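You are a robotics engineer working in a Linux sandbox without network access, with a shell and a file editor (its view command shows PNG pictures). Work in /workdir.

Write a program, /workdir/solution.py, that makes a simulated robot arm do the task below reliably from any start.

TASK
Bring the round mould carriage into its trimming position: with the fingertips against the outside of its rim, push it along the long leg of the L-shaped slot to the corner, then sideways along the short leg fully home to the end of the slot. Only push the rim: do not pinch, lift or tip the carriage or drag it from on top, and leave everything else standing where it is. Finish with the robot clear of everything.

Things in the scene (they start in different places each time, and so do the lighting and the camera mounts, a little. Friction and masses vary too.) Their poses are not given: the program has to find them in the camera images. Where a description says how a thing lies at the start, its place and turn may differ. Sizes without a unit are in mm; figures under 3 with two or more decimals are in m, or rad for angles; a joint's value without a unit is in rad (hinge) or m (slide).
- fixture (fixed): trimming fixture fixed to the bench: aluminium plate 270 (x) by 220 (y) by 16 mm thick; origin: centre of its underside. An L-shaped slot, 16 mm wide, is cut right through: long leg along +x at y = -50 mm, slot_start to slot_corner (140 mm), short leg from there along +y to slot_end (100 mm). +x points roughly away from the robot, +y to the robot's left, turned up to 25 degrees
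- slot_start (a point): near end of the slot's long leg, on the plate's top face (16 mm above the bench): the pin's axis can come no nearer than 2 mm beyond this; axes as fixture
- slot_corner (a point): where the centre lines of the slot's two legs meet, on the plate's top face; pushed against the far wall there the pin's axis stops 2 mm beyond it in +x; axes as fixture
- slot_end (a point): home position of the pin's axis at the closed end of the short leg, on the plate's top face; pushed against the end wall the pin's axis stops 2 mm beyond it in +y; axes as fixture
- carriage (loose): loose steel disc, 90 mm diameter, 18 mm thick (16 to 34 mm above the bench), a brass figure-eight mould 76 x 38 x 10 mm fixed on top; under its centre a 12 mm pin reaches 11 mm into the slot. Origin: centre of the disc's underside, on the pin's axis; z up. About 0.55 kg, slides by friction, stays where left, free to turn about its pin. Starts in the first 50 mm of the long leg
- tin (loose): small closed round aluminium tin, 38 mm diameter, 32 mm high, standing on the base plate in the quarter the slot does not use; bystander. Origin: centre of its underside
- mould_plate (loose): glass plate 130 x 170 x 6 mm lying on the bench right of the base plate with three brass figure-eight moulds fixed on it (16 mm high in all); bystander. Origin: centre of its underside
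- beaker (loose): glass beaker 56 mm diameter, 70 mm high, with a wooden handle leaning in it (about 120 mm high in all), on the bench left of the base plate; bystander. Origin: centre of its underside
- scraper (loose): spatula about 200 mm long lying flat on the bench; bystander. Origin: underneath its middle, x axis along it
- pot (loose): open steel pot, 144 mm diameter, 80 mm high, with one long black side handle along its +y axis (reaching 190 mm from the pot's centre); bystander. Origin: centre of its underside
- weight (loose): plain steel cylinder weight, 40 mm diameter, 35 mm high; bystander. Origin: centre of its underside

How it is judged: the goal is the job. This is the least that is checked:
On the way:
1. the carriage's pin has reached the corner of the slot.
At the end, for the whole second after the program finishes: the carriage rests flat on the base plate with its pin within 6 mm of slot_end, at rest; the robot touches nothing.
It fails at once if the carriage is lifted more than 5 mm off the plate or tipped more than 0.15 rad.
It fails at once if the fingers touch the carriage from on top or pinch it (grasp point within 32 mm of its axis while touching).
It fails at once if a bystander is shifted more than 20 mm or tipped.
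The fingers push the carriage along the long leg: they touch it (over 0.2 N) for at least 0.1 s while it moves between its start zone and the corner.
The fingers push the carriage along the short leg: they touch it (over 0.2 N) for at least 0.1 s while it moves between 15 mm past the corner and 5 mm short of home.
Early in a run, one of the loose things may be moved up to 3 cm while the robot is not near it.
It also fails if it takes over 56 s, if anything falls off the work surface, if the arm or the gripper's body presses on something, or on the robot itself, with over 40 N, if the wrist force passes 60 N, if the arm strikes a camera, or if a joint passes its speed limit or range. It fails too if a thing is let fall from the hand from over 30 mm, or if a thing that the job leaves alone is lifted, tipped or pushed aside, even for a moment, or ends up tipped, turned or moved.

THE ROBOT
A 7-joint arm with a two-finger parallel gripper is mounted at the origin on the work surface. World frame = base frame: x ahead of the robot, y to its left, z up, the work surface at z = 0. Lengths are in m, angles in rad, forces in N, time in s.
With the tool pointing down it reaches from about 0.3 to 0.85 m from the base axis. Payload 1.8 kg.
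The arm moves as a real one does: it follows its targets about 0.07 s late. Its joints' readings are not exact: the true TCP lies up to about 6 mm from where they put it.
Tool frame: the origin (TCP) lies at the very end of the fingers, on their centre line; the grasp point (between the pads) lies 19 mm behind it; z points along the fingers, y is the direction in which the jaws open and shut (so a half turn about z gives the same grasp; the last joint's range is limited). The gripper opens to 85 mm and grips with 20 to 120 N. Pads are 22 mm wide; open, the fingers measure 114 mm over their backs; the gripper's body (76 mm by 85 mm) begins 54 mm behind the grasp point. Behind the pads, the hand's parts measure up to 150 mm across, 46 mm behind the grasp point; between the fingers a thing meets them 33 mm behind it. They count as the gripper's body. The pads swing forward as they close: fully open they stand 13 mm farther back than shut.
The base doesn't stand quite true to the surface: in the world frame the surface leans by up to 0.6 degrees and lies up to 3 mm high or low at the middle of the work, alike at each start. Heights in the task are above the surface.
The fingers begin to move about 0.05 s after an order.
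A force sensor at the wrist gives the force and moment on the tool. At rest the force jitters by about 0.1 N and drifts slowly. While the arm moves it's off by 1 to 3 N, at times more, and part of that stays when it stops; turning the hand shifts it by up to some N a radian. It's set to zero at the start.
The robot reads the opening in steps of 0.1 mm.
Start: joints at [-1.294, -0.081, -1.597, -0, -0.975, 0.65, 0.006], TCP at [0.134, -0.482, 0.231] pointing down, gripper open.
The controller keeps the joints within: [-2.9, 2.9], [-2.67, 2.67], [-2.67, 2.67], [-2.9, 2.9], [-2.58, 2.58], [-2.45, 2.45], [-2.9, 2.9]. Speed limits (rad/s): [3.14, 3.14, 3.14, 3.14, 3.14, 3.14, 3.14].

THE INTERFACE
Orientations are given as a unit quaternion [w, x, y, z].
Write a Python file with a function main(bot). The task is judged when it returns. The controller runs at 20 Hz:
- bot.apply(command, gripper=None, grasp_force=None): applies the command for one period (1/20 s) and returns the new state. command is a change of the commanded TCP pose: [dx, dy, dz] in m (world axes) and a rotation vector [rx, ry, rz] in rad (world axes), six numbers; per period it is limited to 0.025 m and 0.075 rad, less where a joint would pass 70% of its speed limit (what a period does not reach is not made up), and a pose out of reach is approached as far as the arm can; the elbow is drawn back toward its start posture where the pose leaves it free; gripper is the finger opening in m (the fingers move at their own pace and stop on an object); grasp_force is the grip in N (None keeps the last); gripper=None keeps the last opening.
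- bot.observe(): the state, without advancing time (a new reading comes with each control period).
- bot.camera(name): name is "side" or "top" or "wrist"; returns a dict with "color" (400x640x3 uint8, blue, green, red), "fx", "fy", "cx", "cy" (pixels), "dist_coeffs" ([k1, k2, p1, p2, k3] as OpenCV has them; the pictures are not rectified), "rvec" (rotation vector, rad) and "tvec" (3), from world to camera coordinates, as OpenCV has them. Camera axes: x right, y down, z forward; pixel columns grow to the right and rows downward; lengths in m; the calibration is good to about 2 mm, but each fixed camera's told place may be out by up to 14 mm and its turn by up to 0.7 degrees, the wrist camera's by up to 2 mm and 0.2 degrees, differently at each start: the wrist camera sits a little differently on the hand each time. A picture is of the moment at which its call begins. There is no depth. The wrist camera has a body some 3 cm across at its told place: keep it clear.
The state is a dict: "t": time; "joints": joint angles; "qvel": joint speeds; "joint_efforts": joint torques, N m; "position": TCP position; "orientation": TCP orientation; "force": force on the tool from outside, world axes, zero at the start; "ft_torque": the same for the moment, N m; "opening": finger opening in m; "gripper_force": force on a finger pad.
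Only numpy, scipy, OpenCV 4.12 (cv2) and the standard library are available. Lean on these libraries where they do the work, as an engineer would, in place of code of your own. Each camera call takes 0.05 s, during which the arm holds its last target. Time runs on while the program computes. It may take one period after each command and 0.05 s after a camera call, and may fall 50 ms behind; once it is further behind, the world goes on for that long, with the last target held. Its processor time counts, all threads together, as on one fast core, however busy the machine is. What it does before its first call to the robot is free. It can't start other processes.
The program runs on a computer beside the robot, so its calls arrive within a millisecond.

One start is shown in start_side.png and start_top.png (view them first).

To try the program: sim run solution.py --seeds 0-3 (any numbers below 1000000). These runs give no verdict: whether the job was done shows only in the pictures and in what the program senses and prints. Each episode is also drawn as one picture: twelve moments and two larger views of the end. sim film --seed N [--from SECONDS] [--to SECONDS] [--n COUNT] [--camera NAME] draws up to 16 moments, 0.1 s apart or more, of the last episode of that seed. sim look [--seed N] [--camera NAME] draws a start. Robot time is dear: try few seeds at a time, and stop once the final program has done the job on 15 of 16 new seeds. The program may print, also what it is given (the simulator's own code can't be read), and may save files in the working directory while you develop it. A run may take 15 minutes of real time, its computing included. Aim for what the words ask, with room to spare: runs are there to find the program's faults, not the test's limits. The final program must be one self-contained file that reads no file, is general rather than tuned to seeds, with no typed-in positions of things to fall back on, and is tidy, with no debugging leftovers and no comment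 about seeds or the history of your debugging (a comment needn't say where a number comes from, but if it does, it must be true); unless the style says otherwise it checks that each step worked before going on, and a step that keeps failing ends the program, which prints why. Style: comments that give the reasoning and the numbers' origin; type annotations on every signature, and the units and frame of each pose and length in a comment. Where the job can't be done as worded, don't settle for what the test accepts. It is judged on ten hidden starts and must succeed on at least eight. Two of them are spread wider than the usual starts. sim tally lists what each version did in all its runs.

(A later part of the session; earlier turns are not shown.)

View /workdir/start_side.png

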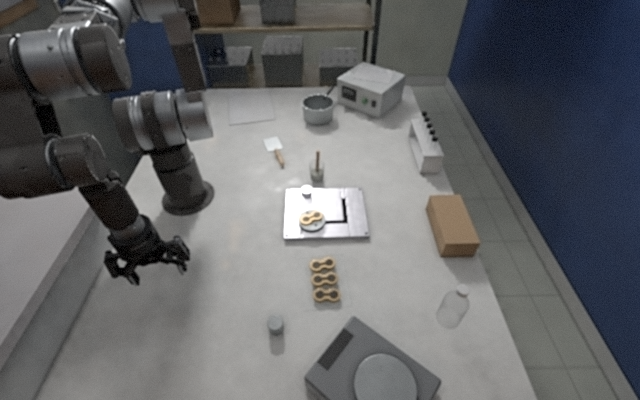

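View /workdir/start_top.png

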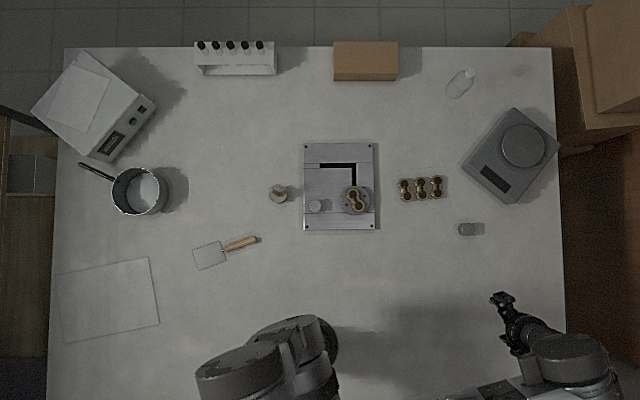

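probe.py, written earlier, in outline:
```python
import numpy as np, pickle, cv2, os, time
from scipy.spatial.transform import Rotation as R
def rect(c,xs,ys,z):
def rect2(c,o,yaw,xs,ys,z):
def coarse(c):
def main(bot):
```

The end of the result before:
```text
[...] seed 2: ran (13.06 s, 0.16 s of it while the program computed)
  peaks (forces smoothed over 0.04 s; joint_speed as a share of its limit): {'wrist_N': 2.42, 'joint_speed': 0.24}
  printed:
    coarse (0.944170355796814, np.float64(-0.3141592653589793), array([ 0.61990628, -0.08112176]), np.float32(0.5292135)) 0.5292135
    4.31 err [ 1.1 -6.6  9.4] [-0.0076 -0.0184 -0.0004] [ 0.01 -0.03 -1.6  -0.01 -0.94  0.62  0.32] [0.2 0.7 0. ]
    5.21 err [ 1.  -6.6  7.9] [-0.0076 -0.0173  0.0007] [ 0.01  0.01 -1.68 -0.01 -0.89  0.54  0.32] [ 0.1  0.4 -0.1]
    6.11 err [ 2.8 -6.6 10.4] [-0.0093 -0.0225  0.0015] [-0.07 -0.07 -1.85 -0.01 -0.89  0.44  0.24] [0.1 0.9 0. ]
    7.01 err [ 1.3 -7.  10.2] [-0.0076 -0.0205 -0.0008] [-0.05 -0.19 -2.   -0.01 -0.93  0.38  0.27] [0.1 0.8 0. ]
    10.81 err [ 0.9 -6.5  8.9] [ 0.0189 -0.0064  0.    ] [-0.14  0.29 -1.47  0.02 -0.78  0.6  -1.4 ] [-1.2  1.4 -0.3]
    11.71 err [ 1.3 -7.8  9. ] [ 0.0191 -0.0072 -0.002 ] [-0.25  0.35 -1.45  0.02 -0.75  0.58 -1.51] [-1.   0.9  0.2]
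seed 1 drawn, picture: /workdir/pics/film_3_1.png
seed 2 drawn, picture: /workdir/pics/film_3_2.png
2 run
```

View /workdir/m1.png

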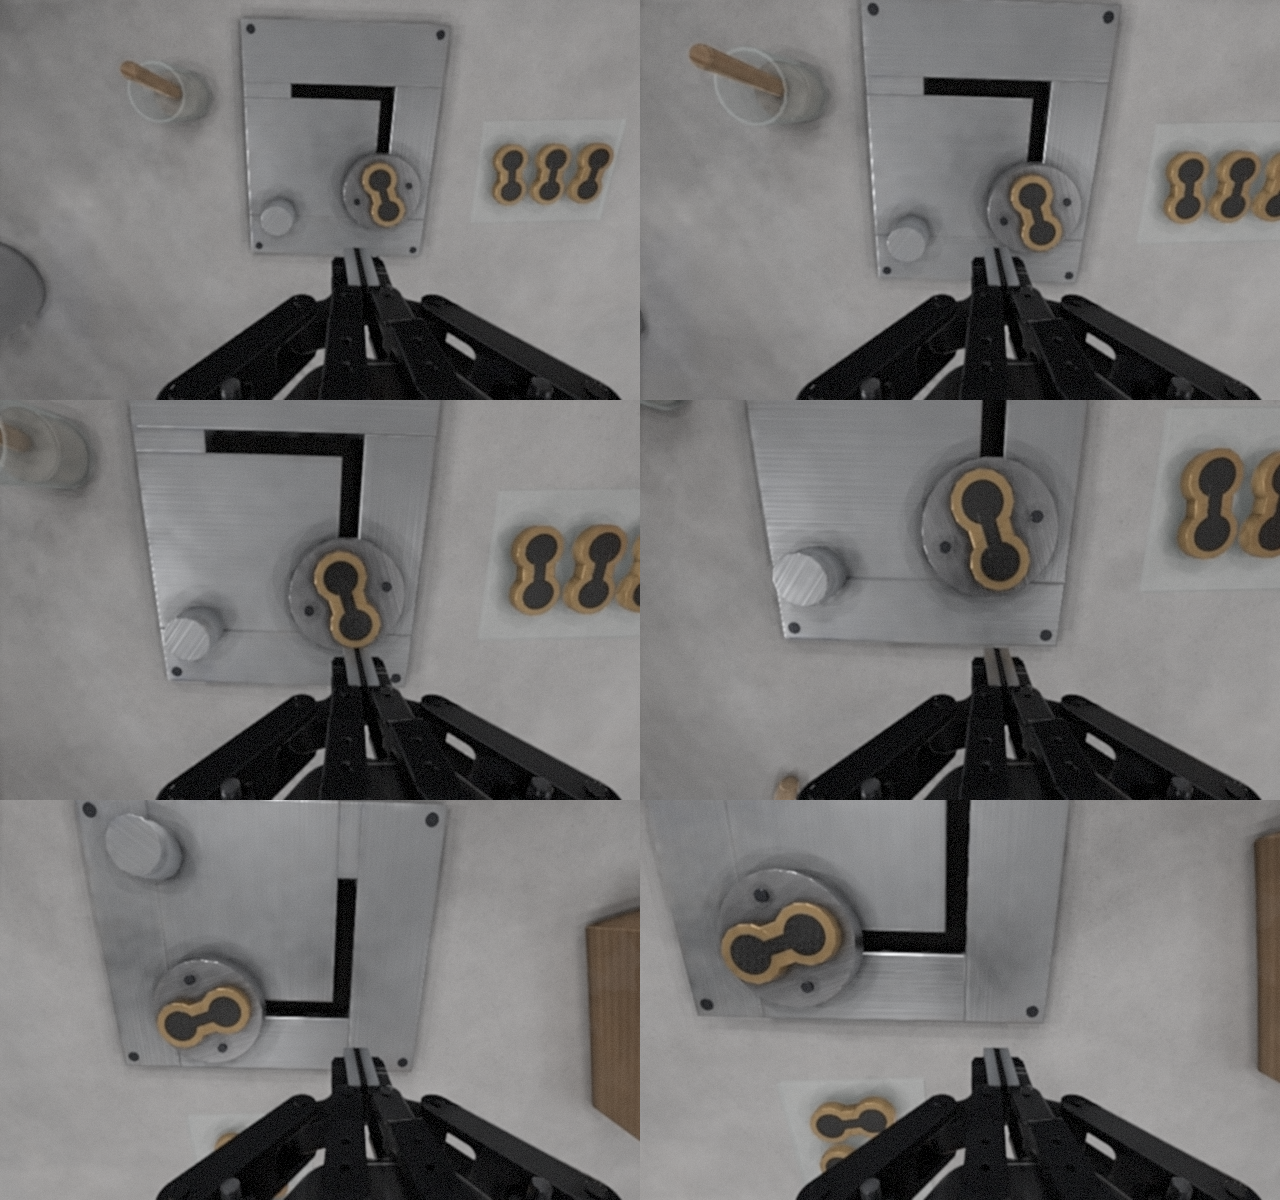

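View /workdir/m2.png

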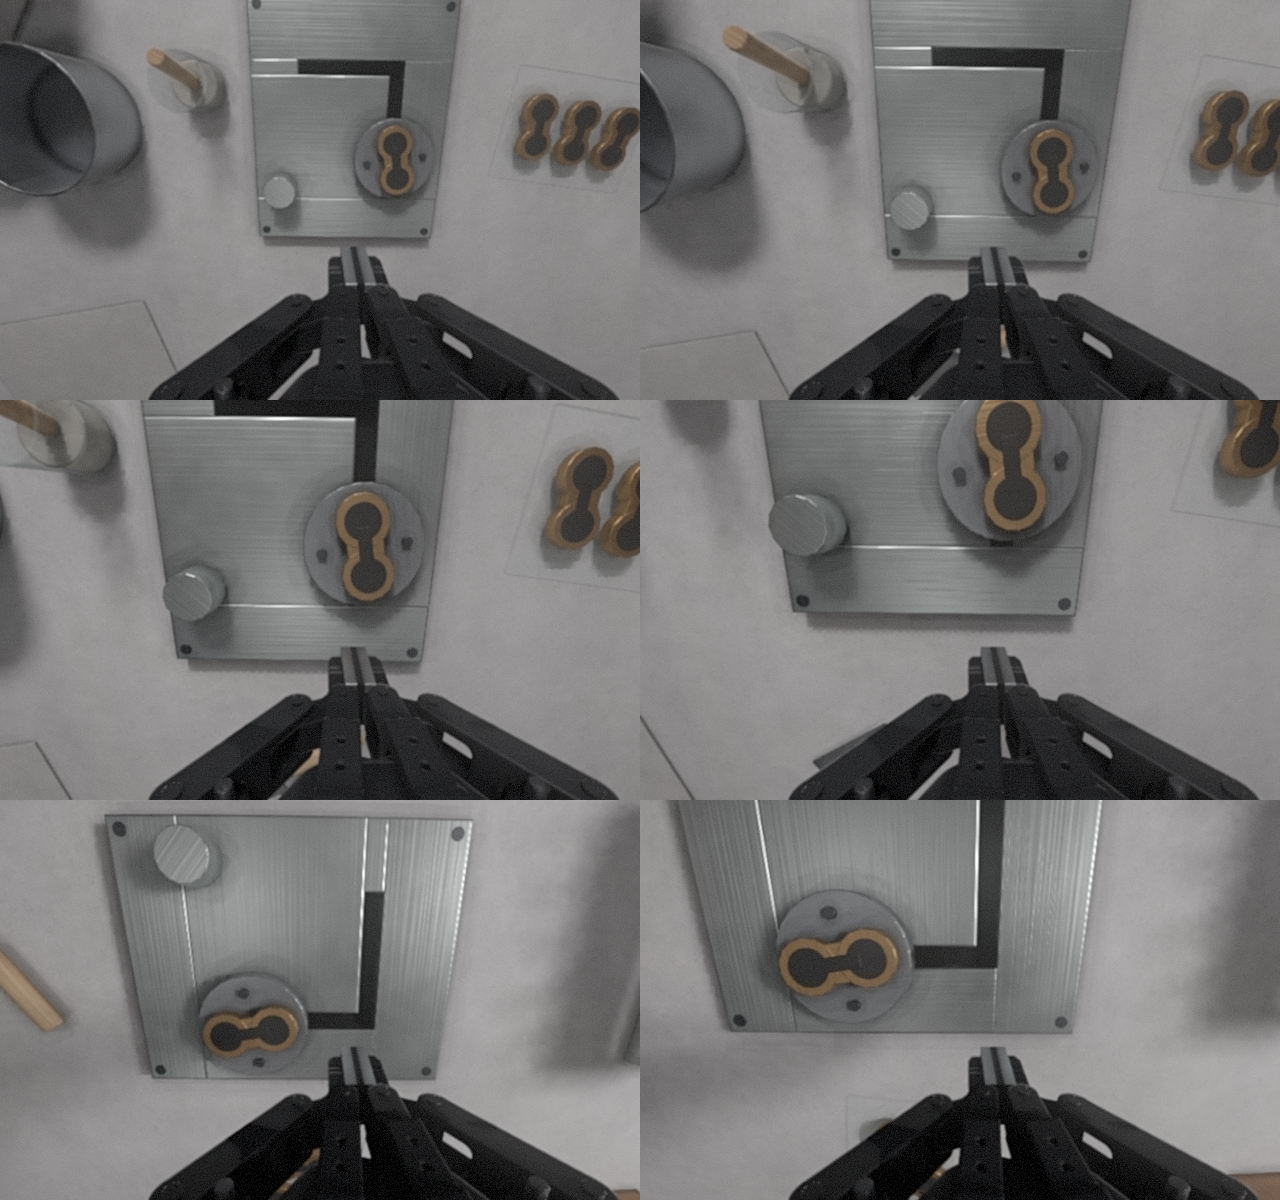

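```bash
cd /workdir; cat > cal.py <<'E'
from probe import *
out=[]
for k,i in ((1,0),(2,4)):
    d=pickle.load(open(f'data/q{k}.pkl','rb'));p,yaw=d['coarse']
    c=d['views'][i][1]
    out.append(rect2(c,p,yaw,np.arange(-.24,.11,.0005),np.arange(.2,-.1,-.0005),.016))
o2=[]
for k,i in ((1,3),(2,2)):
    d=pickle.load(open(f'data/q{k}.pkl','rb'));p,yaw=d['coarse']
    c=d['views'][i][1]
    o2.append(rect2(c,p,yaw,-.19+np.arange(700)*.00025,.06-np.arange(480)*.00025,.044))
cv2.imwrite('m.png',np.vstack([np.hstack(out)[:600,:1400],np.hstack(o2)]))
E
python3 cal.py
```

View /workdir/m.png

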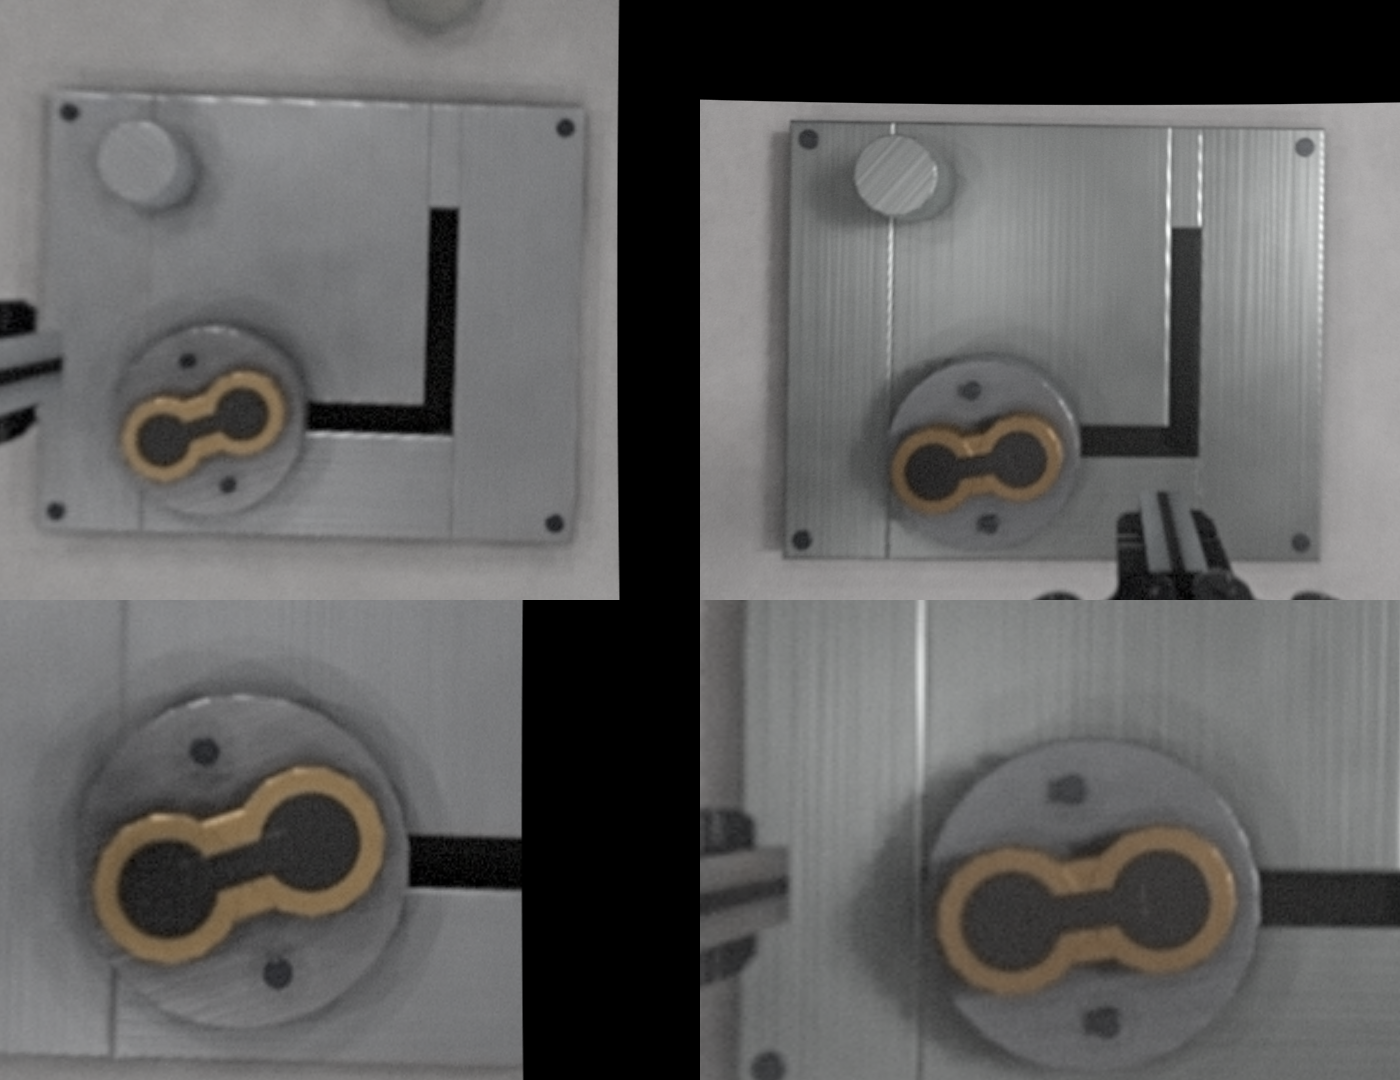

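```bash
cd /workdir; cat > solution.py <<'E'
"""Push the mould carriage along the L-shaped slot to its trimming position.

A fixed camera finds the plate roughly. The wrist camera then measures the plate
and the carriage relative to the hand, which cancels most of the arm's own error.
Each leg is one straight push with the side of the shut fingertips, slowed to a
creep until the wrist feels the slot's wall, and is checked with a new picture.

Units are m, rad, N and s. Frames:
  world  the robot's base frame, as the joint readings tell it
  plate  the fixture's axes, with the origin at the centre of its TOP face
  tool   origin at the fingertips, z along the fingers, x toward the wrist camera
"""
from __future__ import annotations

from dataclasses import dataclass
from typing import Any, Iterable

import cv2
import numpy as np
from scipy.optimize import least_squares
from scipy.spatial.transform import Rotation

Array = np.ndarray
Picture = dict[str, Any]  # as bot.camera returns it

# Sizes from the task's description (m).
PLATE_THICKNESS = 0.016
SLOT_HALF_WIDTH = 0.008
PIN_PLAY = 0.002  # the pin's axis stops this far beyond the corner and the end
DISC_RADIUS = 0.045
MOULD_TOP = 0.028  # above the plate: 18 mm disc and 10 mm mould
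PAD_HALF_WIDTH = 0.011

# Points on the plate (m, plate frame). The slot's y and its lengths are given; its
# x and the four corner screws were measured in rectified wrist pictures.
SLOT_START = np.array([-0.075, -0.050, 0.0])
SLOT_CORNER = np.array([0.065, -0.050, 0.0])
SLOT_END = np.array([0.065, 0.050, 0.0])
SCREWS = [np.array([x, y, 0.0]) for x in (-0.125, 0.125) for y in (-0.100, 0.100)]
SCREW_RADIUS = 0.0045
UP = np.array([0.0, 0.0, 1.0])

# Fingertip heights above the plate (m).
SURVEY_HEIGHT = 0.19  # the whole plate is in view, and the 120 mm beaker is far below
HOVER_HEIGHT = 0.045  # clears the mould (28 mm) and the tin (32 mm)
PUSH_HEIGHT = 0.008  # near the middle of the 18 mm rim: room for error either way
STANDOFF = 0.012  # m between finger and rim on the way down and up

PERIOD = 0.05  # s, the controller's
TRAVEL_SPEED = 0.35  # m/s at the peak of a free move
TURN_SPEED = 1.1  # rad/s at the peak; the controller allows 1.5
DESCENT_SPEED = 0.05  # m/s at the peak
PUSH_SPEED = 0.04  # m/s
CREEP_SPEED = 0.006  # m/s: under 1 mm of overrun in the 0.12 s it takes to react
CREEP_ZONE = 0.008  # m before the expected wall; the hand is placed to about 3 mm
OVERTRAVEL = 0.005  # m past the expected wall at which a push ends regardless

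# Forces (N). The 5.4 N carriage, held by its pin 15 to 20 mm below the finger,
# could begin to tip over its 45 mm radius at some 12 N.
WALL_FORCE = 3.0  # rise over the sliding force that means the pin is at the wall
JAM_FORCE = 10.0  # along the push, sliding friction and sensor error included
BUMP_FORCE = 6.0  # in a free move; twice the sensor's usual error when moving

ATTEMPTS = 3
LAST_PUSH_START = 44.0  # s; a push and its retreat then still end within the 56 s


class StepFailed(Exception):
    """A step did not work; the message says why."""


@dataclass(frozen=True)
class Pose:
    """A frame's origin (m) and turn, both in the world frame."""

    origin: Array
    turn: Rotation

    def to_world(self, points: Array) -> Array:
        """Points (m) of this frame, in the world frame."""
        return self.turn.apply(points) + self.origin


@dataclass(frozen=True)
class Leg:
    """One straight leg of the slot; its ends (m) are in the plate frame."""

    name: str
    start: Array
    end: Array
    tolerance: float  # m that the pin may be left short of `end`

    @property
    def direction(self) -> Array:
        """Unit vector along the leg, plate frame."""
        return (self.end - self.start) / np.linalg.norm(self.end - self.start)

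    def remaining(self, pin: Array) -> float:
        """Distance (m) from the pin (m, plate frame) to the leg's end; negative beyond it."""
        return float((self.end - pin) @ self.direction)


# The pin fits the short leg from 2 mm before the corner on, and home is within
# 6 mm of the end; both tolerances leave room for the camera's error.
LEGS = (Leg("long leg", SLOT_START, SLOT_CORNER, 0.0005),
        Leg("short leg", SLOT_CORNER, SLOT_END, 0.001))


# ---------------------------------------------------------------- vision

def project(picture: Picture, points: Array) -> Array:
    """Pixels (N x 2) at which world points (N x 3, m) appear."""
    # Written out because cv2.projectPoints also builds a Jacobian, slow on whole grids.
    seen = Rotation.from_rotvec(picture["rvec"]).apply(points) + picture["tvec"]
    x, y = seen[:, 0] / seen[:, 2], seen[:, 1] / seen[:, 2]
    k1, k2, p1, p2, k3 = picture["dist_coeffs"]
    r2 = x * x + y * y
    radial = 1 + r2 * (k1 + r2 * (k2 + r2 * k3))
    u = x * radial + 2 * p1 * x * y + p2 * (r2 + 2 * x * x)
    v = y * radial + 2 * p2 * x * y + p1 * (r2 + 2 * y * y)
    return np.column_stack([u * picture["fx"] + picture["cx"], v * picture["fy"] + picture["cy"]])


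def grid(centre: Array, half_size: Iterable[float], step: float) -> Array:
    """Level grid (rows x columns x 3) of points about `centre`; all in m, in its frame."""
    x, y = np.meshgrid(*(step * np.arange(-round(h / step), round(h / step) + 1) for h in half_size))
    return np.dstack([x, y, np.zeros_like(x)]) + centre


def rectify(picture: Picture, frame: Pose, points: Array) -> Array:
    """The picture's colours (BGR) on a grid of points (m) given in `frame`."""
    pixels = project(picture, frame.to_world(points.reshape(-1, 3)))
    pixels = pixels.reshape(*points.shape[:2], 2).astype(np.float32)
    return cv2.remap(picture["color"].astype(np.float32), pixels, None, cv2.INTER_LINEAR,
                     borderMode=cv2.BORDER_REPLICATE)


def brightness(colours: Array) -> Array:
    """Log brightness, so that glints on the aluminium weigh little against the dark marks."""
    return np.log(colours.mean(axis=2) + 30.0)


def plate_pattern(points: Array) -> Array:
    """How the plate looks on a grid (m, plate frame): 0 for slot and screws, else 1."""
    dark = np.zeros(points.shape[:2], bool)
    for leg in LEGS:
        inside = (points > leg.start - SLOT_HALF_WIDTH) & (points < leg.end + SLOT_HALF_WIDTH)
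        dark |= inside.all(axis=2)
    for screw in SCREWS:
        dark |= np.linalg.norm(points - screw, axis=2) < SCREW_RADIUS
    return cv2.GaussianBlur((~dark).astype(np.float32), (0, 0), 0.8)


def best_match(image: Array, pattern: Array, step: float, mask: Array | None = None) -> tuple[float, Array]:
    """Best correlation of a pattern, and its shift (m, grid axes) from the image's centre."""
    scores = cv2.matchTemplate(image, pattern, cv2.TM_CCOEFF_NORMED, mask=mask)
    # A featureless patch has no defined correlation.
    scores[~(np.abs(scores) <= 1.001)] = 0.0
    _, score, _, (column, row) = cv2.minMaxLoc(scores)
    rows, columns = scores.shape
    return score, step * np.array([column - (columns - 1) / 2, row - (rows - 1) / 2, 0.0])


def search_plate(picture: Picture, guess: Pose, reach: float, turns: Array, step: float) -> Pose:
    """Rough plate pose from the dark L, within `reach` (m) and `turns` (rad) of the guess."""
    # The short leg and the last 40 mm of the long one: the carriage starts clear of these.
    centre = (SLOT_CORNER + SLOT_END) / 2 - [0.008, 0.0, 0.0]  # m, plate frame
    half_size = np.array([0.030, 0.078])  # m
    pattern = plate_pattern(grid(centre, half_size, step))
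    window = grid(centre, half_size + reach, step)
    found = []
    for turn in turns:
        frame = Pose(guess.origin, guess.turn * Rotation.from_rotvec(turn * UP))
        score, shift = best_match(brightness(rectify(picture, frame, window)), pattern, step)
        found.append((score, Pose(frame.to_world(shift), frame.turn)))
    score, plate = max(found, key=lambda item: item[0])
    if score < 0.7:  # the slot scores about 0.9, other things on the bench about 0.6
        raise StepFailed(f"the slot was not seen (best match {score:.2f})")
    return plate


def find_landmarks(picture: Picture, plate: Pose, reach: float) -> tuple[Array, Array]:
    """Screws and slot ends seen within `reach` (m): their plate points (m) and pixels."""
    step = 0.0004  # m, about a third of a pixel from the survey height
    marks = [(screw, 0.008) for screw in SCREWS]  # with the half size (m) of its pattern
    marks += [(point, 0.016) for point in (SLOT_START, SLOT_CORNER, SLOT_END)]
    points, seen = [], []
    for point, half in marks:
        pattern = plate_pattern(grid(point, (half, half), step))
        image = brightness(rectify(picture, plate, grid(point, (half + reach, half + reach), step)))
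        score, shift = best_match(image, pattern, step)
        if score > 0.8:  # less means that the carriage, the tin or the hand hides it
            points.append(point)
            seen.append(point + shift)
    if len(points) < 4:
        raise StepFailed(f"only {len(points)} of the plate's landmarks were seen")
    return np.array(points), project(picture, plate.to_world(np.array(seen)))


def fit_plate(picture: Picture, guess: Pose, points: Array, pixels: Array) -> Pose:
    """The nearly level plate pose that puts plate points (m) on their pixels."""
    def pose(values: Array) -> Pose:
        return Pose(values[:3], Rotation.from_rotvec(values[3:]))

    def residuals(values: Array) -> Array:
        plate = pose(values)
        misses = project(picture, plate.to_world(points)) - pixels
        # Each over its expected size: 0.3 px, and the bench's lean of up to 0.01 rad.
        return np.r_[misses.ravel() / 0.3, plate.turn.apply(UP)[:2] / 0.01]

    fit = least_squares(residuals, np.r_[guess.origin, guess.turn.as_rotvec()], loss="soft_l1", x_scale=0.01)
    plate = pose(fit.x)
    misses = np.linalg.norm(project(picture, plate.to_world(points)) - pixels, axis=1)
    if np.sum(misses < 1.5) < 4 or abs(plate.origin[2] - PLATE_THICKNESS) > 0.02:
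        raise StepFailed("the landmarks do not fit a plate lying on the bench")
    return plate


def measure_plate(picture: Picture, guess: Pose) -> Pose:
    """Exact plate pose from a wrist picture, given a guess good to about 10 mm."""
    plate = guess
    for reach in (0.014, 0.004):  # m; the second pass sees the marks undistorted
        plate = fit_plate(picture, plate, *find_landmarks(picture, plate, reach))
    return plate


def mould_pattern(points: Array, turn: float) -> tuple[Array, Array]:
    """The mould's top face on a grid (m, about its centre), turned (rad): brass, and outline."""
    # Measured in rectified pictures: lobes 38 mm apart with 25 mm cavities, joined by
    # a 22 mm waist with an 8 mm channel. The outline is drawn 1 mm inside the edge.
    along = np.abs(points @ [np.cos(turn), np.sin(turn), 0.0])
    across = np.abs(points @ [-np.sin(turn), np.cos(turn), 0.0])
    from_lobe = np.hypot(along - 0.019, across)
    cavity = (from_lobe < 0.0125) | ((along < 0.019) & (across < 0.004))
    outline = (from_lobe < 0.018) | ((along < 0.019) & (across < 0.010))
    return cv2.GaussianBlur((~cavity).astype(np.float32), (0, 0), 1.0), outline.astype(np.float32)


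def find_pin(picture: Picture, plate: Pose, near: Array, reach: Array) -> Array:
    """The pin's place (m, plate frame), within `reach` (m, in x and y) of `near`.

    The steel disc hardly shows against the plate, but the brass mould is centred on it.
    Only its top face is matched, so the sides that come into view add no bias.
    """
    def match(centre: Array, span: Array, turns: Array, step: float) -> tuple[float, Array, float]:
        half_size = np.full(2, 0.040)  # m, holds the 76 mm mould at any turn
        colours = rectify(picture, plate, grid(centre + MOULD_TOP * UP, half_size + span, step))
        brassiness = colours[..., 2] - 0.6 * colours[..., 0]  # bright, and red over blue
        found = []
        for turn in turns:
            brass, outline = mould_pattern(grid(np.zeros(3), half_size, step), turn)
            score, shift = best_match(brassiness, brass, step, outline)
            found.append((score, centre + shift, turn))
        return max(found, key=lambda item: item[0])

    _, pin, turn = match(near, reach, np.radians(np.arange(0, 180, 10)), 0.0015)
    score, pin, _ = match(pin, np.full(2, 0.003), turn + np.radians(np.arange(-6, 7, 3)), 0.0005)
    if score < 0.75:
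        raise StepFailed(f"the carriage was not seen (best match {score:.2f})")
    return pin


# ---------------------------------------------------------------- motion

class Arm:
    """Moves the shut hand, keeping track of where the TCP has been told to be."""

    def __init__(self, bot: Any) -> None:
        self.bot = bot
        self.state = bot.observe()
        self.wait(0.4)  # the arm sags a little at the start
        self.goal = self.pose

    @property
    def pose(self) -> Pose:
        """The TCP's pose as read, world frame."""
        return Pose(np.array(self.state["position"]),
                    Rotation.from_quat(self.state["orientation"], scalar_first=True))

    def step(self, shift: Array, turn: Array = np.zeros(3)) -> None:
        """One period: shift (m) and turn (rotation vector, rad) the command, world axes."""
        self.state = self.bot.apply(np.r_[shift, turn], gripper=0.0)

    def wait(self, duration: float) -> Array:
        """Hold still for `duration` (s); returns the mean force (N, world axes)."""
        forces = []
        for _ in range(round(duration / PERIOD)):
            self.step(np.zeros(3))
            forces.append(self.state["force"])
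        return np.mean(forces, axis=0)

    def move(self, goal: Pose, speed: float = TRAVEL_SPEED, guarded: bool = False) -> None:
        """Go straight to `goal` at up to `speed` (m/s); if guarded, stop at a bump."""
        start = self.goal
        shift = goal.origin - start.origin
        turn = (goal.turn * start.turn.inv()).as_rotvec()
        distance = float(np.linalg.norm(shift))
        # A cubic ease peaks at 1.5 times its mean speed; the root term caps it at 1 m/s^2.
        duration = max(1.5 * distance / speed, 1.5 * np.linalg.norm(turn) / TURN_SPEED,
                       np.sqrt(6.0 * distance), 0.2)
        phase = np.linspace(0.0, 1.0, int(np.ceil(duration / PERIOD)) + 1)
        rest_force = np.array(self.state["force"])
        for share in np.diff(phase ** 2 * (3 - 2 * phase)):
            self.step(share * shift, share * turn)
            self.goal = Pose(self.goal.origin + share * shift,
                             Rotation.from_rotvec(share * turn) * self.goal.turn)
            if guarded and np.linalg.norm(self.state["force"] - rest_force) > BUMP_FORCE:
                raise StepFailed("the fingers met something on the way down")

    def settle(self) -> None:
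        """Come to rest, trimming the command until the TCP reads as at its goal."""
        self.wait(0.2)
        for _ in range(20):
            miss = self.goal.origin - self.pose.origin
            twist = (self.goal.turn * self.pose.turn.inv()).as_rotvec()
            if np.linalg.norm(miss) < 0.001 and np.linalg.norm(twist) < 0.005:
                break
            self.step(0.2 * miss, 0.2 * twist)  # a gain that is stable with the arm's lag
        if np.linalg.norm(self.goal.origin - self.pose.origin) > 0.004:
            raise StepFailed("the arm did not reach its goal")
        self.wait(0.1)

    def advance(self, direction: Array, distance: float) -> None:
        """One period of a push: `distance` (m) along a world unit vector, holding the line."""
        miss = self.goal.origin - self.pose.origin
        across = miss - (miss @ direction) * direction
        self.step(distance * direction + 0.1 * across)
        self.goal = Pose(self.goal.origin + distance * direction, self.goal.turn)


def hand_pose(plate: Pose, leg: Leg, point: Array) -> Pose:
    """TCP pose for fingertips at `point` (m, plate frame), pointing down, tool x along the leg.

    The pads' flat, stiff sides then do the pushing, and the camera looks down on the carriage.
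    """
    axes = np.column_stack([leg.direction, np.cross(leg.direction, UP), -UP])
    return Pose(plate.to_world(point), plate.turn * Rotation.from_matrix(axes))


def survey_pose(plate: Pose, leg: Leg) -> Pose:
    """TCP pose from which the wrist camera sees the whole plate past the fingers."""
    return hand_pose(plate, leg, SURVEY_HEIGHT * UP - 0.015 * leg.direction)


# ---------------------------------------------------------------- the job

def approach_plate(arm: Arm) -> Pose:
    """Find the plate with a fixed camera and bring the wrist camera over it."""
    # The search covers all that the arm can reach ahead of it, and more than the 25 degrees.
    ahead = Pose(np.array([0.55, 0.0, PLATE_THICKNESS]), Rotation.identity())
    for camera in ("top", "side", "top"):
        try:
            plate = search_plate(arm.bot.camera(camera), ahead, 0.40, np.radians(np.arange(-39, 40, 3)), 0.003)
            arm.move(survey_pose(plate, LEGS[0]))
            arm.settle()
            # A fixed camera's 14 mm and 0.7 degrees come to some 30 mm on the bench.
            return search_plate(arm.bot.camera("wrist"), plate, 0.06, np.radians(np.arange(-6, 7)), 0.0015)
        except StepFailed as error:
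            print(f"{camera} camera: {error}")
    raise StepFailed("the plate could not be found")


def survey(arm: Arm, plate: Pose, leg: Leg) -> tuple[Pose, Array]:
    """Look from above, facing along `leg`: the plate's pose and the pin (m, plate frame)."""
    arm.move(survey_pose(plate, leg))
    arm.settle()
    slot_middle, slot_reach = (SLOT_START + SLOT_END) / 2, (SLOT_END - SLOT_START)[:2] / 2 + 0.010
    for _ in range(ATTEMPTS):
        try:
            picture = arm.bot.camera("wrist")
            plate = measure_plate(picture, plate)
            return plate, find_pin(picture, plate, slot_middle, slot_reach)
        except StepFailed as error:
            print(f"survey: {error}")
            # A different view point takes glints and the hand's shadow elsewhere.
            arm.move(Pose(arm.goal.origin + 0.02 * UP, arm.goal.turn))
            arm.settle()
    raise StepFailed("the plate and the carriage could not be measured")


def push_to_wall(arm: Arm, direction: Array, to_wall: float) -> None:
    """Push along a world unit vector to the wall, expected after `to_wall` (m) of travel."""
    rest_force = arm.wait(0.15)
    start = arm.goal.origin
    resistances: list[float] = []
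    speed, sliding = 0.0, None
    while (left := to_wall - (arm.goal.origin - start) @ direction) > -OVERTRAVEL:
        # Speed up, and slow down toward the creep zone, at 0.1 m/s^2.
        braking = np.sqrt(CREEP_SPEED ** 2 + 2 * 0.1 * max(left - CREEP_ZONE, 0.0))
        speed = min(speed + 0.1 * PERIOD, PUSH_SPEED, braking)
        arm.advance(direction, speed * PERIOD)
        force = arm.state["force"] - rest_force
        resistances.append(float(-force @ direction))
        if np.linalg.norm(force) > JAM_FORCE:
            print(f"push stopped by {np.linalg.norm(force):.1f} N, {1000 * left:.0f} mm before the wall")
            return
        if sliding is None and left < CREEP_ZONE / 2:
            sliding = float(np.median(resistances[-10:]))
        if sliding is not None and resistances[-1] > sliding + WALL_FORCE:
            return
    print("the wall was not felt where it was expected")


def push_leg(arm: Arm, plate: Pose, leg: Leg, pin: Array) -> None:
    """Come down behind the carriage at `pin` (m, plate frame), push it to the wall, and rise."""
    behind = -(DISC_RADIUS + PAD_HALF_WIDTH + STANDOFF) * leg.direction
    arm.move(hand_pose(plate, leg, pin + behind + HOVER_HEIGHT * UP))
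    arm.settle()

    # A last look from close by shows whether the carriage has been moved meanwhile; a
    # small difference is the arm's own error between the two poses, and is taken out.
    offset = find_pin(arm.bot.camera("wrist"), plate, pin, np.full(2, 0.012)) - pin
    if np.linalg.norm(offset) > 0.006:
        raise StepFailed("the carriage is no longer where it was seen")
    # Aim along the slot's centre line, wherever the pin lies within its play.
    start = leg.end - leg.remaining(pin) * leg.direction + offset + behind
    direction, normal = plate.turn.apply(leg.direction), plate.turn.apply(UP)
    try:
        arm.move(hand_pose(plate, leg, start + PUSH_HEIGHT * UP), DESCENT_SPEED, guarded=True)
        arm.settle()
        push_to_wall(arm, direction, STANDOFF + leg.remaining(pin) + PIN_PLAY)
        # Back straight off before rising, or the finger would drag the rim up.
        arm.move(Pose(arm.goal.origin - STANDOFF * direction, arm.goal.turn))
        arm.wait(0.1)
    finally:
        arm.move(Pose(arm.goal.origin + HOVER_HEIGHT * normal, arm.goal.turn))


def do_job(arm: Arm) -> None:
    """Push the carriage along both legs, checking each in a picture; ends above the plate."""
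    plate, pin = survey(arm, approach_plate(arm), LEGS[0])
    for leg in LEGS:
        attempts = 0
        while leg.remaining(pin) > leg.tolerance:
            if attempts == ATTEMPTS or arm.state["t"] > LAST_PUSH_START:
                raise StepFailed(f"out of {'tries' if attempts == ATTEMPTS else 'time'} with the carriage "
                                 f"{1000 * leg.remaining(pin):.1f} mm short of the {leg.name}'s end")
            attempts += 1
            try:
                push_leg(arm, plate, leg, pin)
            except StepFailed as error:
                print(f"{leg.name}: {error}")
            # Facing along the short leg already saves turning the hand later.
            plate, pin = survey(arm, plate, LEGS[-1])
        print(f"{leg.name} done at {arm.state['t']:.1f} s: pin {-1000 * leg.remaining(pin):+.1f} mm past its end")


def main(bot: Any) -> None:
    """Entry point."""
    try:
        do_job(Arm(bot))
    except StepFailed as error:
        print(f"Stopped: {error}")
E
cat > off.py <<'E'
import pickle,time,numpy as np
from solution import *
np.set_printoptions(precision=2,suppress=True,linewidth=150)
for k in (1,2):
    d=pickle.load(open(f'data/q{k}.pkl','rb'))
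    ahead = Pose(np.array([0.55, 0.0, PLATE_THICKNESS]), Rotation.identity())
    t=time.time();pl=search_plate(d['top'],ahead,.4,np.radians(np.arange(-39,40,3)),.003);print(pl.origin*1e3,time.time()-t)
    t=time.time();pl=search_plate(d['views'][0][1],pl,.06,np.radians(np.arange(-6,7)),.0015);print(pl.origin*1e3,time.time()-t)
    for s,c in d['views']:
        try:
            t=time.time();p=measure_plate(c,pl);pts,px=find_landmarks(c,p,.004);t1=time.time()-t
            print(p.origin*1e3,np.degrees(p.turn.as_rotvec()),len(pts),(project(c,p.to_world(pts))-px).ravel(),t1)
        except StepFailed as e: print(e)
        t=time.time();print('   pin',find_pin(c,p,(SLOT_START + SLOT_END) / 2, (SLOT_END - SLOT_START)[:2] / 2 + 0.010)*1e3,time.time()-t)
E
OMP_NUM_THREADS=1 python3 off.py
```

```text
[572.41  -8.6   16.  ] 0.7294893264770508
[552.8  -14.23  16.  ] 0.04593992233276367
[552.2  -16.15  13.47] [ -0.34   0.66 -19.69] 6 [ 0.    0.    0.    0.   -0.05  0.42  0.    0.    1.11 -0.35 -0.72 -0.02] 0.18613600730895996
   pin [-45.5 -50.    0. ] 0.2311854362487793
[552.5  -16.1   13.35] [ -0.27   0.58 -19.66] 6 [ 0.05 -0.32  0.    0.   -0.08  0.53  0.03  0.53  1.36 -0.42 -0.44 -0.01] 0.16321802139282227
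   pin [-45.5 -50.    0. ] 0.22373318672180176
only 3 of the plate's landmarks were seen
   pin [-45.5 -49.    0. ] 0.2227649688720703
only 2 of the plate's landmarks were seen
   pin [-45. -49.   0.] 0.23414897918701172
[554.04 -17.07  14.19] [ -0.1    0.52 -19.69] 6 [-0.07 -0.38  0.    0.   -0.42 -0.01  0.    0.    0.39  1.3   0.03 -0.55] 0.16449713706970215
   pin [-45.5 -50.    0. ] 0.235825777053833
only 3 of the plate's landmarks were seen
   pin [-45.5 -49.5   0. ] 0.2402653694152832
[505. 219.  16.] 0.6942076683044434
[510.68 200.9   16.  ] 0.05916571617126465
[510.42 199.86  14.17] [-0.03  0.66 -0.81] 5 [-0.27 -0.29 -0.32 -0.    0.05 -0.44  0.37  0.01  0.    0.4 ] 0.16663837432861328
   pin [-32. -50.   0.] 0.2386937141418457
[510.83 200.04  14.16] [-0.1   0.77 -0.77] 4 [ 0.05 -0.34 -0.38 -0.01  0.45  0.01  0.    0.  ] 0.16786646842956543
   pin [-32. -50.   0.] 0.23216700553894043
only 2 of the plate's landmarks were seen
   pin [-32.5 -49.5   0. ] 0.2314777374267578
only 2 of the plate's landmarks were seen
   pin [-32.5 -49.    0. ] 0.23457551002502441
[509.47 198.18  14.42] [-0.52  0.76 -0.73] 6 [ 0.    0.    0.54 -0.    0.47 -0.37  0.    0.    0.    0.   -0.54  0.53] 0.18081068992614746
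   pin [-32. -50.   0.] 0.23586606979370117
only 3 of the plate's landmarks were seen
   pin [-32. -50.   0.] 0.24074816703796387
```

```bash
cd /workdir; python3 - <<'E'
s=open('solution.py').read()
a=s.index('def project(');b=s.index('def grid(')
s=s[:a]+'''def camera_matrix(picture: Picture) -> Array:
    """The camera's intrinsic matrix (pixels)."""
    return np.array([[picture["fx"], 0.0, picture["cx"]], [0.0, picture["fy"], picture["cy"]], [0.0, 0.0, 1.0]])


def project(picture: Picture, points: Array) -> Array:
    """Pixels (N x 2) at which world points (N x 3, m) appear."""
    pixels, _ = cv2.projectPoints(points, picture["rvec"], picture["tvec"], camera_matrix(picture),
                                  picture["dist_coeffs"])
    return pixels.reshape(-1, 2)


'''+s[b:]
a=s.index('    pixels = project(picture, frame.to_world(points.reshape');b=s.index('def brightness')
s=s[:a]+'''    # The grid's first point and its two neighbours (m, camera frame) give the homography.
    corner = frame.to_world(points[[0, 0, 1], [0, 1, 0]])
    first, right, below = Rotation.from_rotvec(picture["rvec"]).apply(corner) + picture["tvec"]
    to_grid = np.linalg.inv(np.column_stack([right - first, below - first, first]))
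    maps = cv2.initUndistortRectifyMap(camera_matrix(picture), picture["dist_coeffs"], to_grid, np.eye(3),
                                       points.shape[1::-1], cv2.CV_32FC1)
    return cv2.remap(picture["color"].astype(np.float32), *maps, cv2.INTER_LINEAR,
                     borderMode=cv2.BORDER_REPLICATE)


'''+s[b:]
open('solution.py','w').write(s)
E
OMP_NUM_THREADS=1 python3 off.py | head -8
cat > tail.py <<'E'

import pickle, os, time
_main=main
class Rec:
    def __init__(s,b): s.b=b; s.log=[]; s.pics=[]; s.ev=[]
    def observe(s): return s.b.observe()
    def apply(s,c,**k):
        st=s.b.apply(c,**k); s.log.append((np.array(c),st)); return st
    def camera(s,n):
        c=s.b.camera(n); s.pics.append((n,s.log[-1][1],c)); return c
def main(bot):
    r=Rec(bot); g=globals()
    def wrap(name):
        f=g[name]
        def w(*a,**k):
            t0=r.log[-1][1]['t']; o=f(*a,**k); t1=r.log[-1][1]['t']
            if name=='measure_plate': r.ev.append((name,t0,o.origin,o.turn.as_rotvec()))
            if name=='find_pin': r.ev.append((name,t0,o)); print('   pin',round(t0,1),np.round(o[:2]*1e3,1))
            if name=='push_to_wall': r.ev.append((name,t0,t1,a[1],a[2]))
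            return o
        g[name]=w
    for n in ('measure_plate','find_pin','push_to_wall'): wrap(n)
    try: _main(r)
    finally:
        e=[x for x in r.ev if x[0]=='measure_plate']
        nm='data/r_%d_%d.pkl'%(e[0][2][0]*1e3,e[0][2][1]*1e3) if e else 'data/r_fail%d.pkl'%time.time()
        print(nm); pickle.dump((r.log,r.pics,r.ev),open(nm,'wb'))
E
cat solution.py tail.py > dev.py; sim run dev.py --seeds 1-2; python3 -c "import matplotlib"
```

```text
[572.41  -8.6   16.  ] 0.255495548248291
[552.8  -14.23  16.  ] 0.03432941436767578
[552.2  -16.15  13.47] [ -0.34   0.66 -19.69] 6 [ 0.    0.    0.    0.   -0.05  0.42  0.    0.    1.11 -0.35 -0.72 -0.02] 0.128159761428833
   pin [-45.5 -50.    0. ] 0.18567609786987305
[552.5  -16.1   13.35] [ -0.27   0.58 -19.66] 6 [ 0.05 -0.32  0.    0.   -0.08  0.53  0.03  0.53  1.36 -0.42 -0.44 -0.01] 0.135284423828125
   pin [-45.5 -50.    0. ] 0.18062615394592285
only 3 of the plate's landmarks were seen
   pin [-45.5 -49.    0. ] 0.1948235034942627
seed 1: ran (28.8 s)
  peaks (forces smoothed over 0.04 s; joint_speed as a share of its limit): {'wrist_N': 6.73, 'joint_speed': 0.33}
  printed:
       pin 5.6 [-32. -50.]
       pin 7.2 [-31.5 -49.5]
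       pin 16.9 [ 67. -52.]
    long leg done at 16.9 s: pin +2.0 mm past its end
       pin 18.6 [ 67.  -50.5]
       pin 27.4 [67. 52.]
    short leg done at 27.4 s: pin +2.0 mm past its end
    data/r_510_200.pkl
seed 2: ran (29.9 s)
  peaks (forces smoothed over 0.04 s; joint_speed as a share of its limit): {'wrist_N': 6.6, 'joint_speed': 0.33}
  printed:
       pin 5.0 [-45.5 -49.5]
       pin 6.8 [-45.  -48.5]
       pin 16.9 [ 67.5 -52. ]
    long leg done at 16.9 s: pin +2.5 mm past its end
       pin 19.1 [ 67.5 -51. ]
       pin 28.6 [67. 52.]
    short leg done at 28.6 s: pin +2.0 mm past its end
    data/r_552_-16.pkl
seed 1 drawn, picture: /workdir/pics/film_5_1.png
seed 2 drawn, picture: /workdir/pics/film_5_2.png
2 run
Traceback (most recent call last):
  File "<string>", line 1, in <module>
    import matplotlib
ModuleNotFoundError: No module named 'matplotlib'
```

View /workdir/pics/film_5_1.png

```bash
cd /workdir; cat > an.py <<'E'
import pickle,sys,numpy as np,cv2
from scipy.spatial.transform import Rotation as R
rows=[]
for f in sys.argv[1:]:
    log,pics,ev=pickle.load(open(f,'rb'))
    T=np.array([s['t'] for c,s in log]);P=np.array([s['position'] for c,s in log]);F=np.array([s['force'] for c,s in log])
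    row=[]
    for e in ev:
        if e[0]=='measure_plate': o,r=e[2],R.from_rotvec(e[3])
        if e[0]=='push_to_wall':
            i=np.where((T>=e[1])&(T<=e[2]+.8))[0];d=e[3];j=np.searchsorted(T,e[2]-1e-6)
            f0=F[i[1:4]].mean(0);ff=F[i]-f0;s=(P[i]-P[i[0]])@d-e[4]
            q=r.inv().apply(P[i]-o)
            lat=np.cross([0,0,1],d)
            im=np.full((260,640,3),255,np.uint8)
            for y in range(-2,11,2): cv2.line(im,(0,200-y*18),(640,200-y*18),(200,200,200) if y else (0,0,0))
            x=(T[i]-T[i[0]])*80
            for v,c in ((-ff@d,(0,0,255)),(ff@lat,(0,160,0)),(ff[:,2],(255,0,0)),(q[:,2]*1e3,(0,160,200)),(np.clip(s*1e3,-3,12),(160,0,160))):
                cv2.polylines(im,[np.c_[x,200-v*18].astype(np.int32)],False,c,1,cv2.LINE_AA)
            cv2.putText(im,f[5:],(5,250),0,.5,(0,0,0))
            row.append(im)
            print(f,'stop at %.1f mm; peak %.1f; median %.1f; z %.1f..%.1f'%(((P[j]-P[i[0]])@d-e[4])*1e3,(-ff@d).max(),np.median(-ff@d),q[:,2].min()*1e3,q[:j-i[0],2].max()*1e3),np.round(-(F[j-7:j+4]-f0)@d,1))
    rows.append(np.hstack((row+[np.zeros((260,640,3),np.uint8)]*2)[:2]))
cv2.imwrite('m.png',np.vstack(rows[:6]))
E
python3 an.py data/r_*; sim film --seed 1 --from 8 --to 26 --n 12 --camera wrist
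```

View /workdir/m.png

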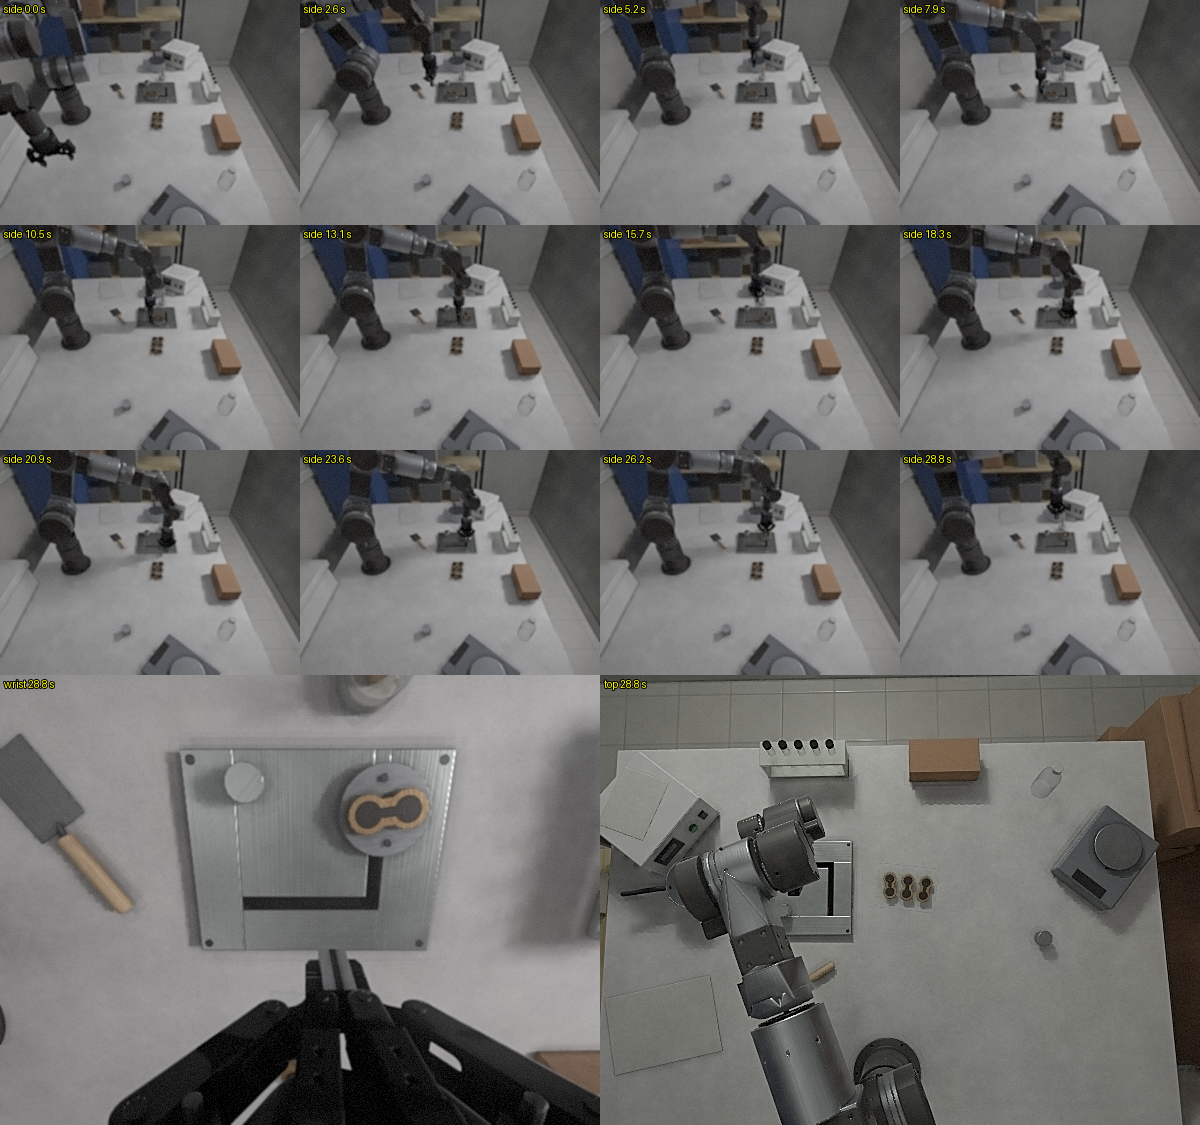

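```text
data/r_510_200.pkl stop at 0.6 mm; peak 5.0; median 1.1; z 4.9..8.6 [1.4 1.5 1.9 2.  2.7 2.9 3.7 4.2 5.  4.4 4.1]
data/r_510_200.pkl stop at -0.2 mm; peak 5.8; median 1.2; z 5.6..8.7 [0.9 1.  1.4 1.9 2.5 3.4 4.2 4.9 5.8 5.4 5.1]
data/r_552_-16.pkl stop at 0.8 mm; peak 5.1; median 1.7; z 5.3..8.8 [1.8 1.7 1.9 2.7 3.1 3.4 3.8 4.7 5.1 5.  4.6]
data/r_552_-16.pkl stop at 0.7 mm; peak 6.5; median 1.7; z 3.9..10.5 [1.7 1.7 1.8 2.2 2.9 3.4 4.7 5.3 6.5 6.1 5.8]
picture: /workdir/pics/part_0_1.png
```

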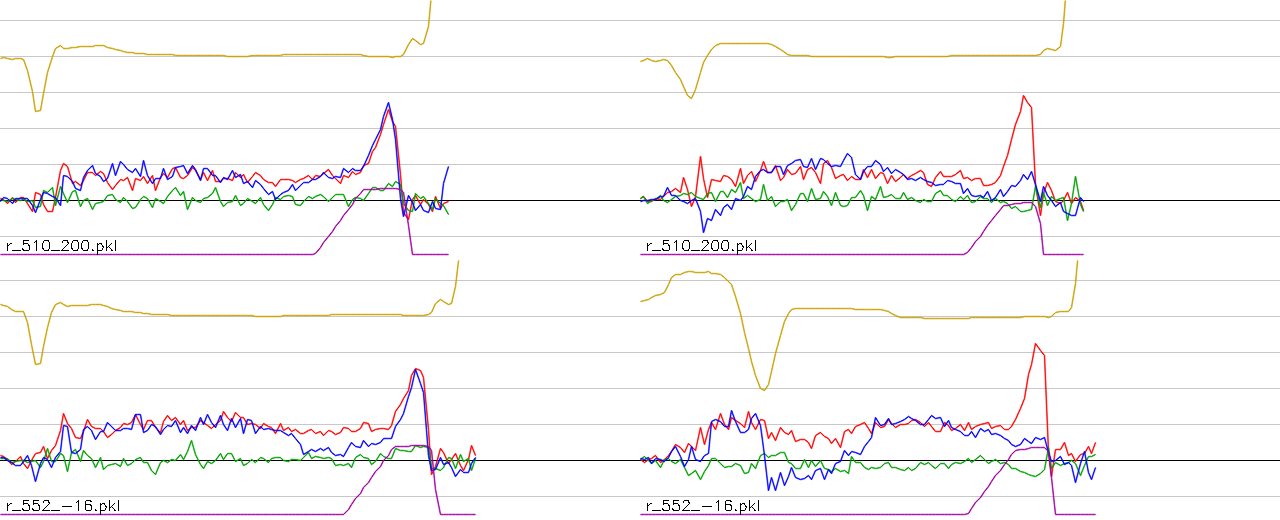

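View /workdir/pics/part_0_1.png

```bash
cd /workdir; cat > touch.py <<'E'

def main(bot):
    arm=Arm(bot); plate=approach_plate(arm)
    for leg,pt in ((LEGS[0],[0.02,0.0,0]),(LEGS[1],[0.09,-0.09,0])):
        plate,pin=survey(arm,plate,leg)
        arm.move(hand_pose(plate,leg,np.array(pt)+.06*UP)); arm.move(hand_pose(plate,leg,np.array(pt)+.01*UP),.08); arm.settle()
        f0=arm.wait(.2); h=[]
        for i in range(90):
            arm.advance(-UP,.00025)
            z=plate.turn.inv().apply(arm.pose.origin-plate.origin)[2]; f=(arm.state['force']-f0)[2]; h.append((round(z*1e3,1),round(f,1)))
            if f>4: break
        print(leg.name,np.round(plate.origin*1e3),np.round(pin*1e3),np.array(h[-6:]).tolist())
        arm.move(Pose(arm.goal.origin+.06*UP,arm.goal.turn))
E
cat solution.py touch.py > dev2.py; sim run dev2.py --seeds 3-6 | grep -v drawn
```

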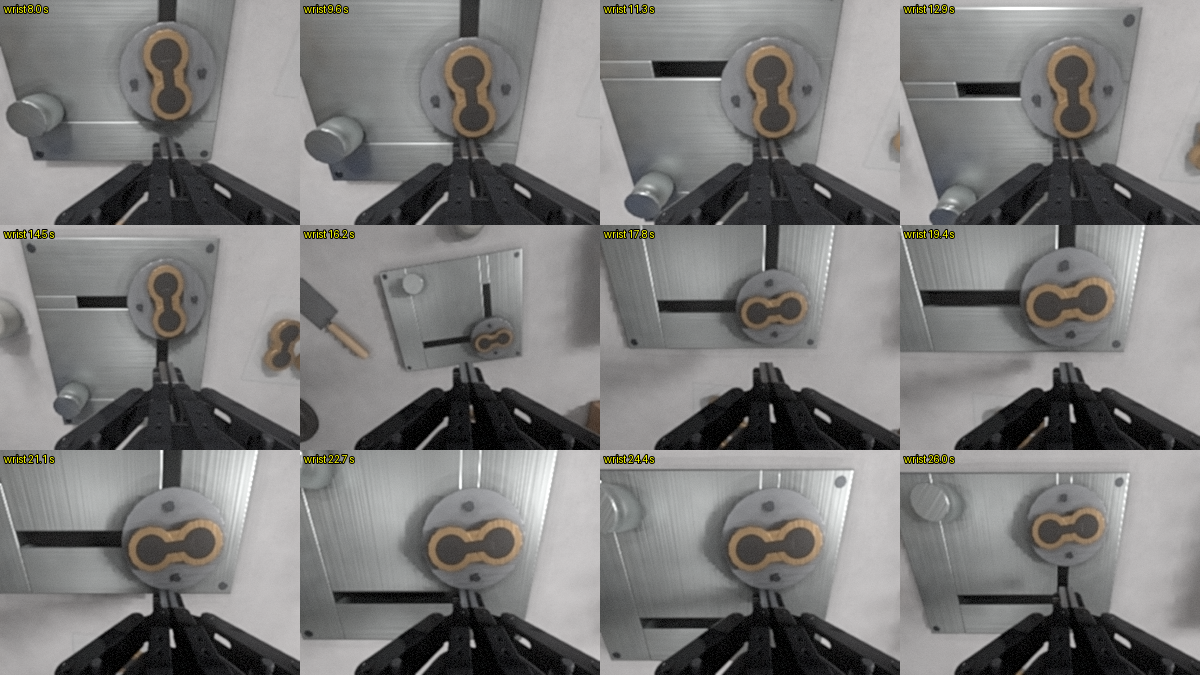

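```text
seed 3: ran (19.65 s)
  peaks (forces smoothed over 0.04 s; joint_speed as a share of its limit): {'wrist_N': 10.2, 'joint_speed': 0.35}
  printed:
    long leg [491.   9.  15.] [-68. -50.   0.] [[-0.4, -0.3], [-0.7, -0.0], [-0.7, 0.3], [-0.8, 3.6], [-0.8, 3.2], [-0.8, 7.8]]
    short leg [490.   8.  15.] [-68. -50.   0.] [[-0.2, 0.1], [-0.2, -0.0], [-0.1, -0.1], [-0.2, 0.1], [-0.2, 2.1], [-0.2, 7.1]]
seed 4: ran (20.5 s)
  peaks (forces smoothed over 0.04 s; joint_speed as a share of its limit): {'wrist_N': 5.33, 'joint_speed': 0.35}
  printed:
    long leg [589.  42.  12.] [-45. -50.   0.] [[2.3, 0.3], [1.8, 0.4], [1.6, 0.8], [1.6, 0.8], [1.6, 2.1], [1.5, 7.3]]
    short leg [589.  42.  12.] [-45. -50.   0.] [[2.6, -0.6], [2.2, -0.0], [1.8, 0.1], [1.7, 0.2], [1.7, 2.2], [1.7, 6.0]]
seed 5: ran (21.5 s)
  peaks (forces smoothed over 0.04 s; joint_speed as a share of its limit): {'wrist_N': 11.17, 'joint_speed': 0.35}
  printed:
    long leg [632.  39.  13.] [-70. -50.   0.] [[1.4, -0.1], [1.4, -0.2], [1.4, 0.2], [1.3, 0.4], [1.2, 1.1], [1.1, 11.9]]
    short leg [631.  41.  13.] [-70. -50.   0.] [[3.1, 0.5], [2.7, 0.8], [2.2, 0.9], [1.8, 0.2], [1.4, 0.6], [1.0, 9.3]]
seed 6: ran (19.45 s)
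  peaks (forces smoothed over 0.04 s; joint_speed as a share of its limit): {'wrist_N': 11.6, 'joint_speed': 0.35}
  printed:
    long leg [533. -75.  16.] [-27. -50.   0.] [[-0.5, 0.2], [-0.4, 0.6], [-0.3, 0.5], [-0.5, 0.5], [-0.9, 0.5], [-1.4, 6.7]]
    short leg [533. -75.  16.] [-27. -50.   0.] [[-0.7, -0.1], [-0.7, -0.6], [-0.7, -0.1], [-1.1, -0.2], [-1.2, 0.7], [-1.4, 12.7]]
4 run
```

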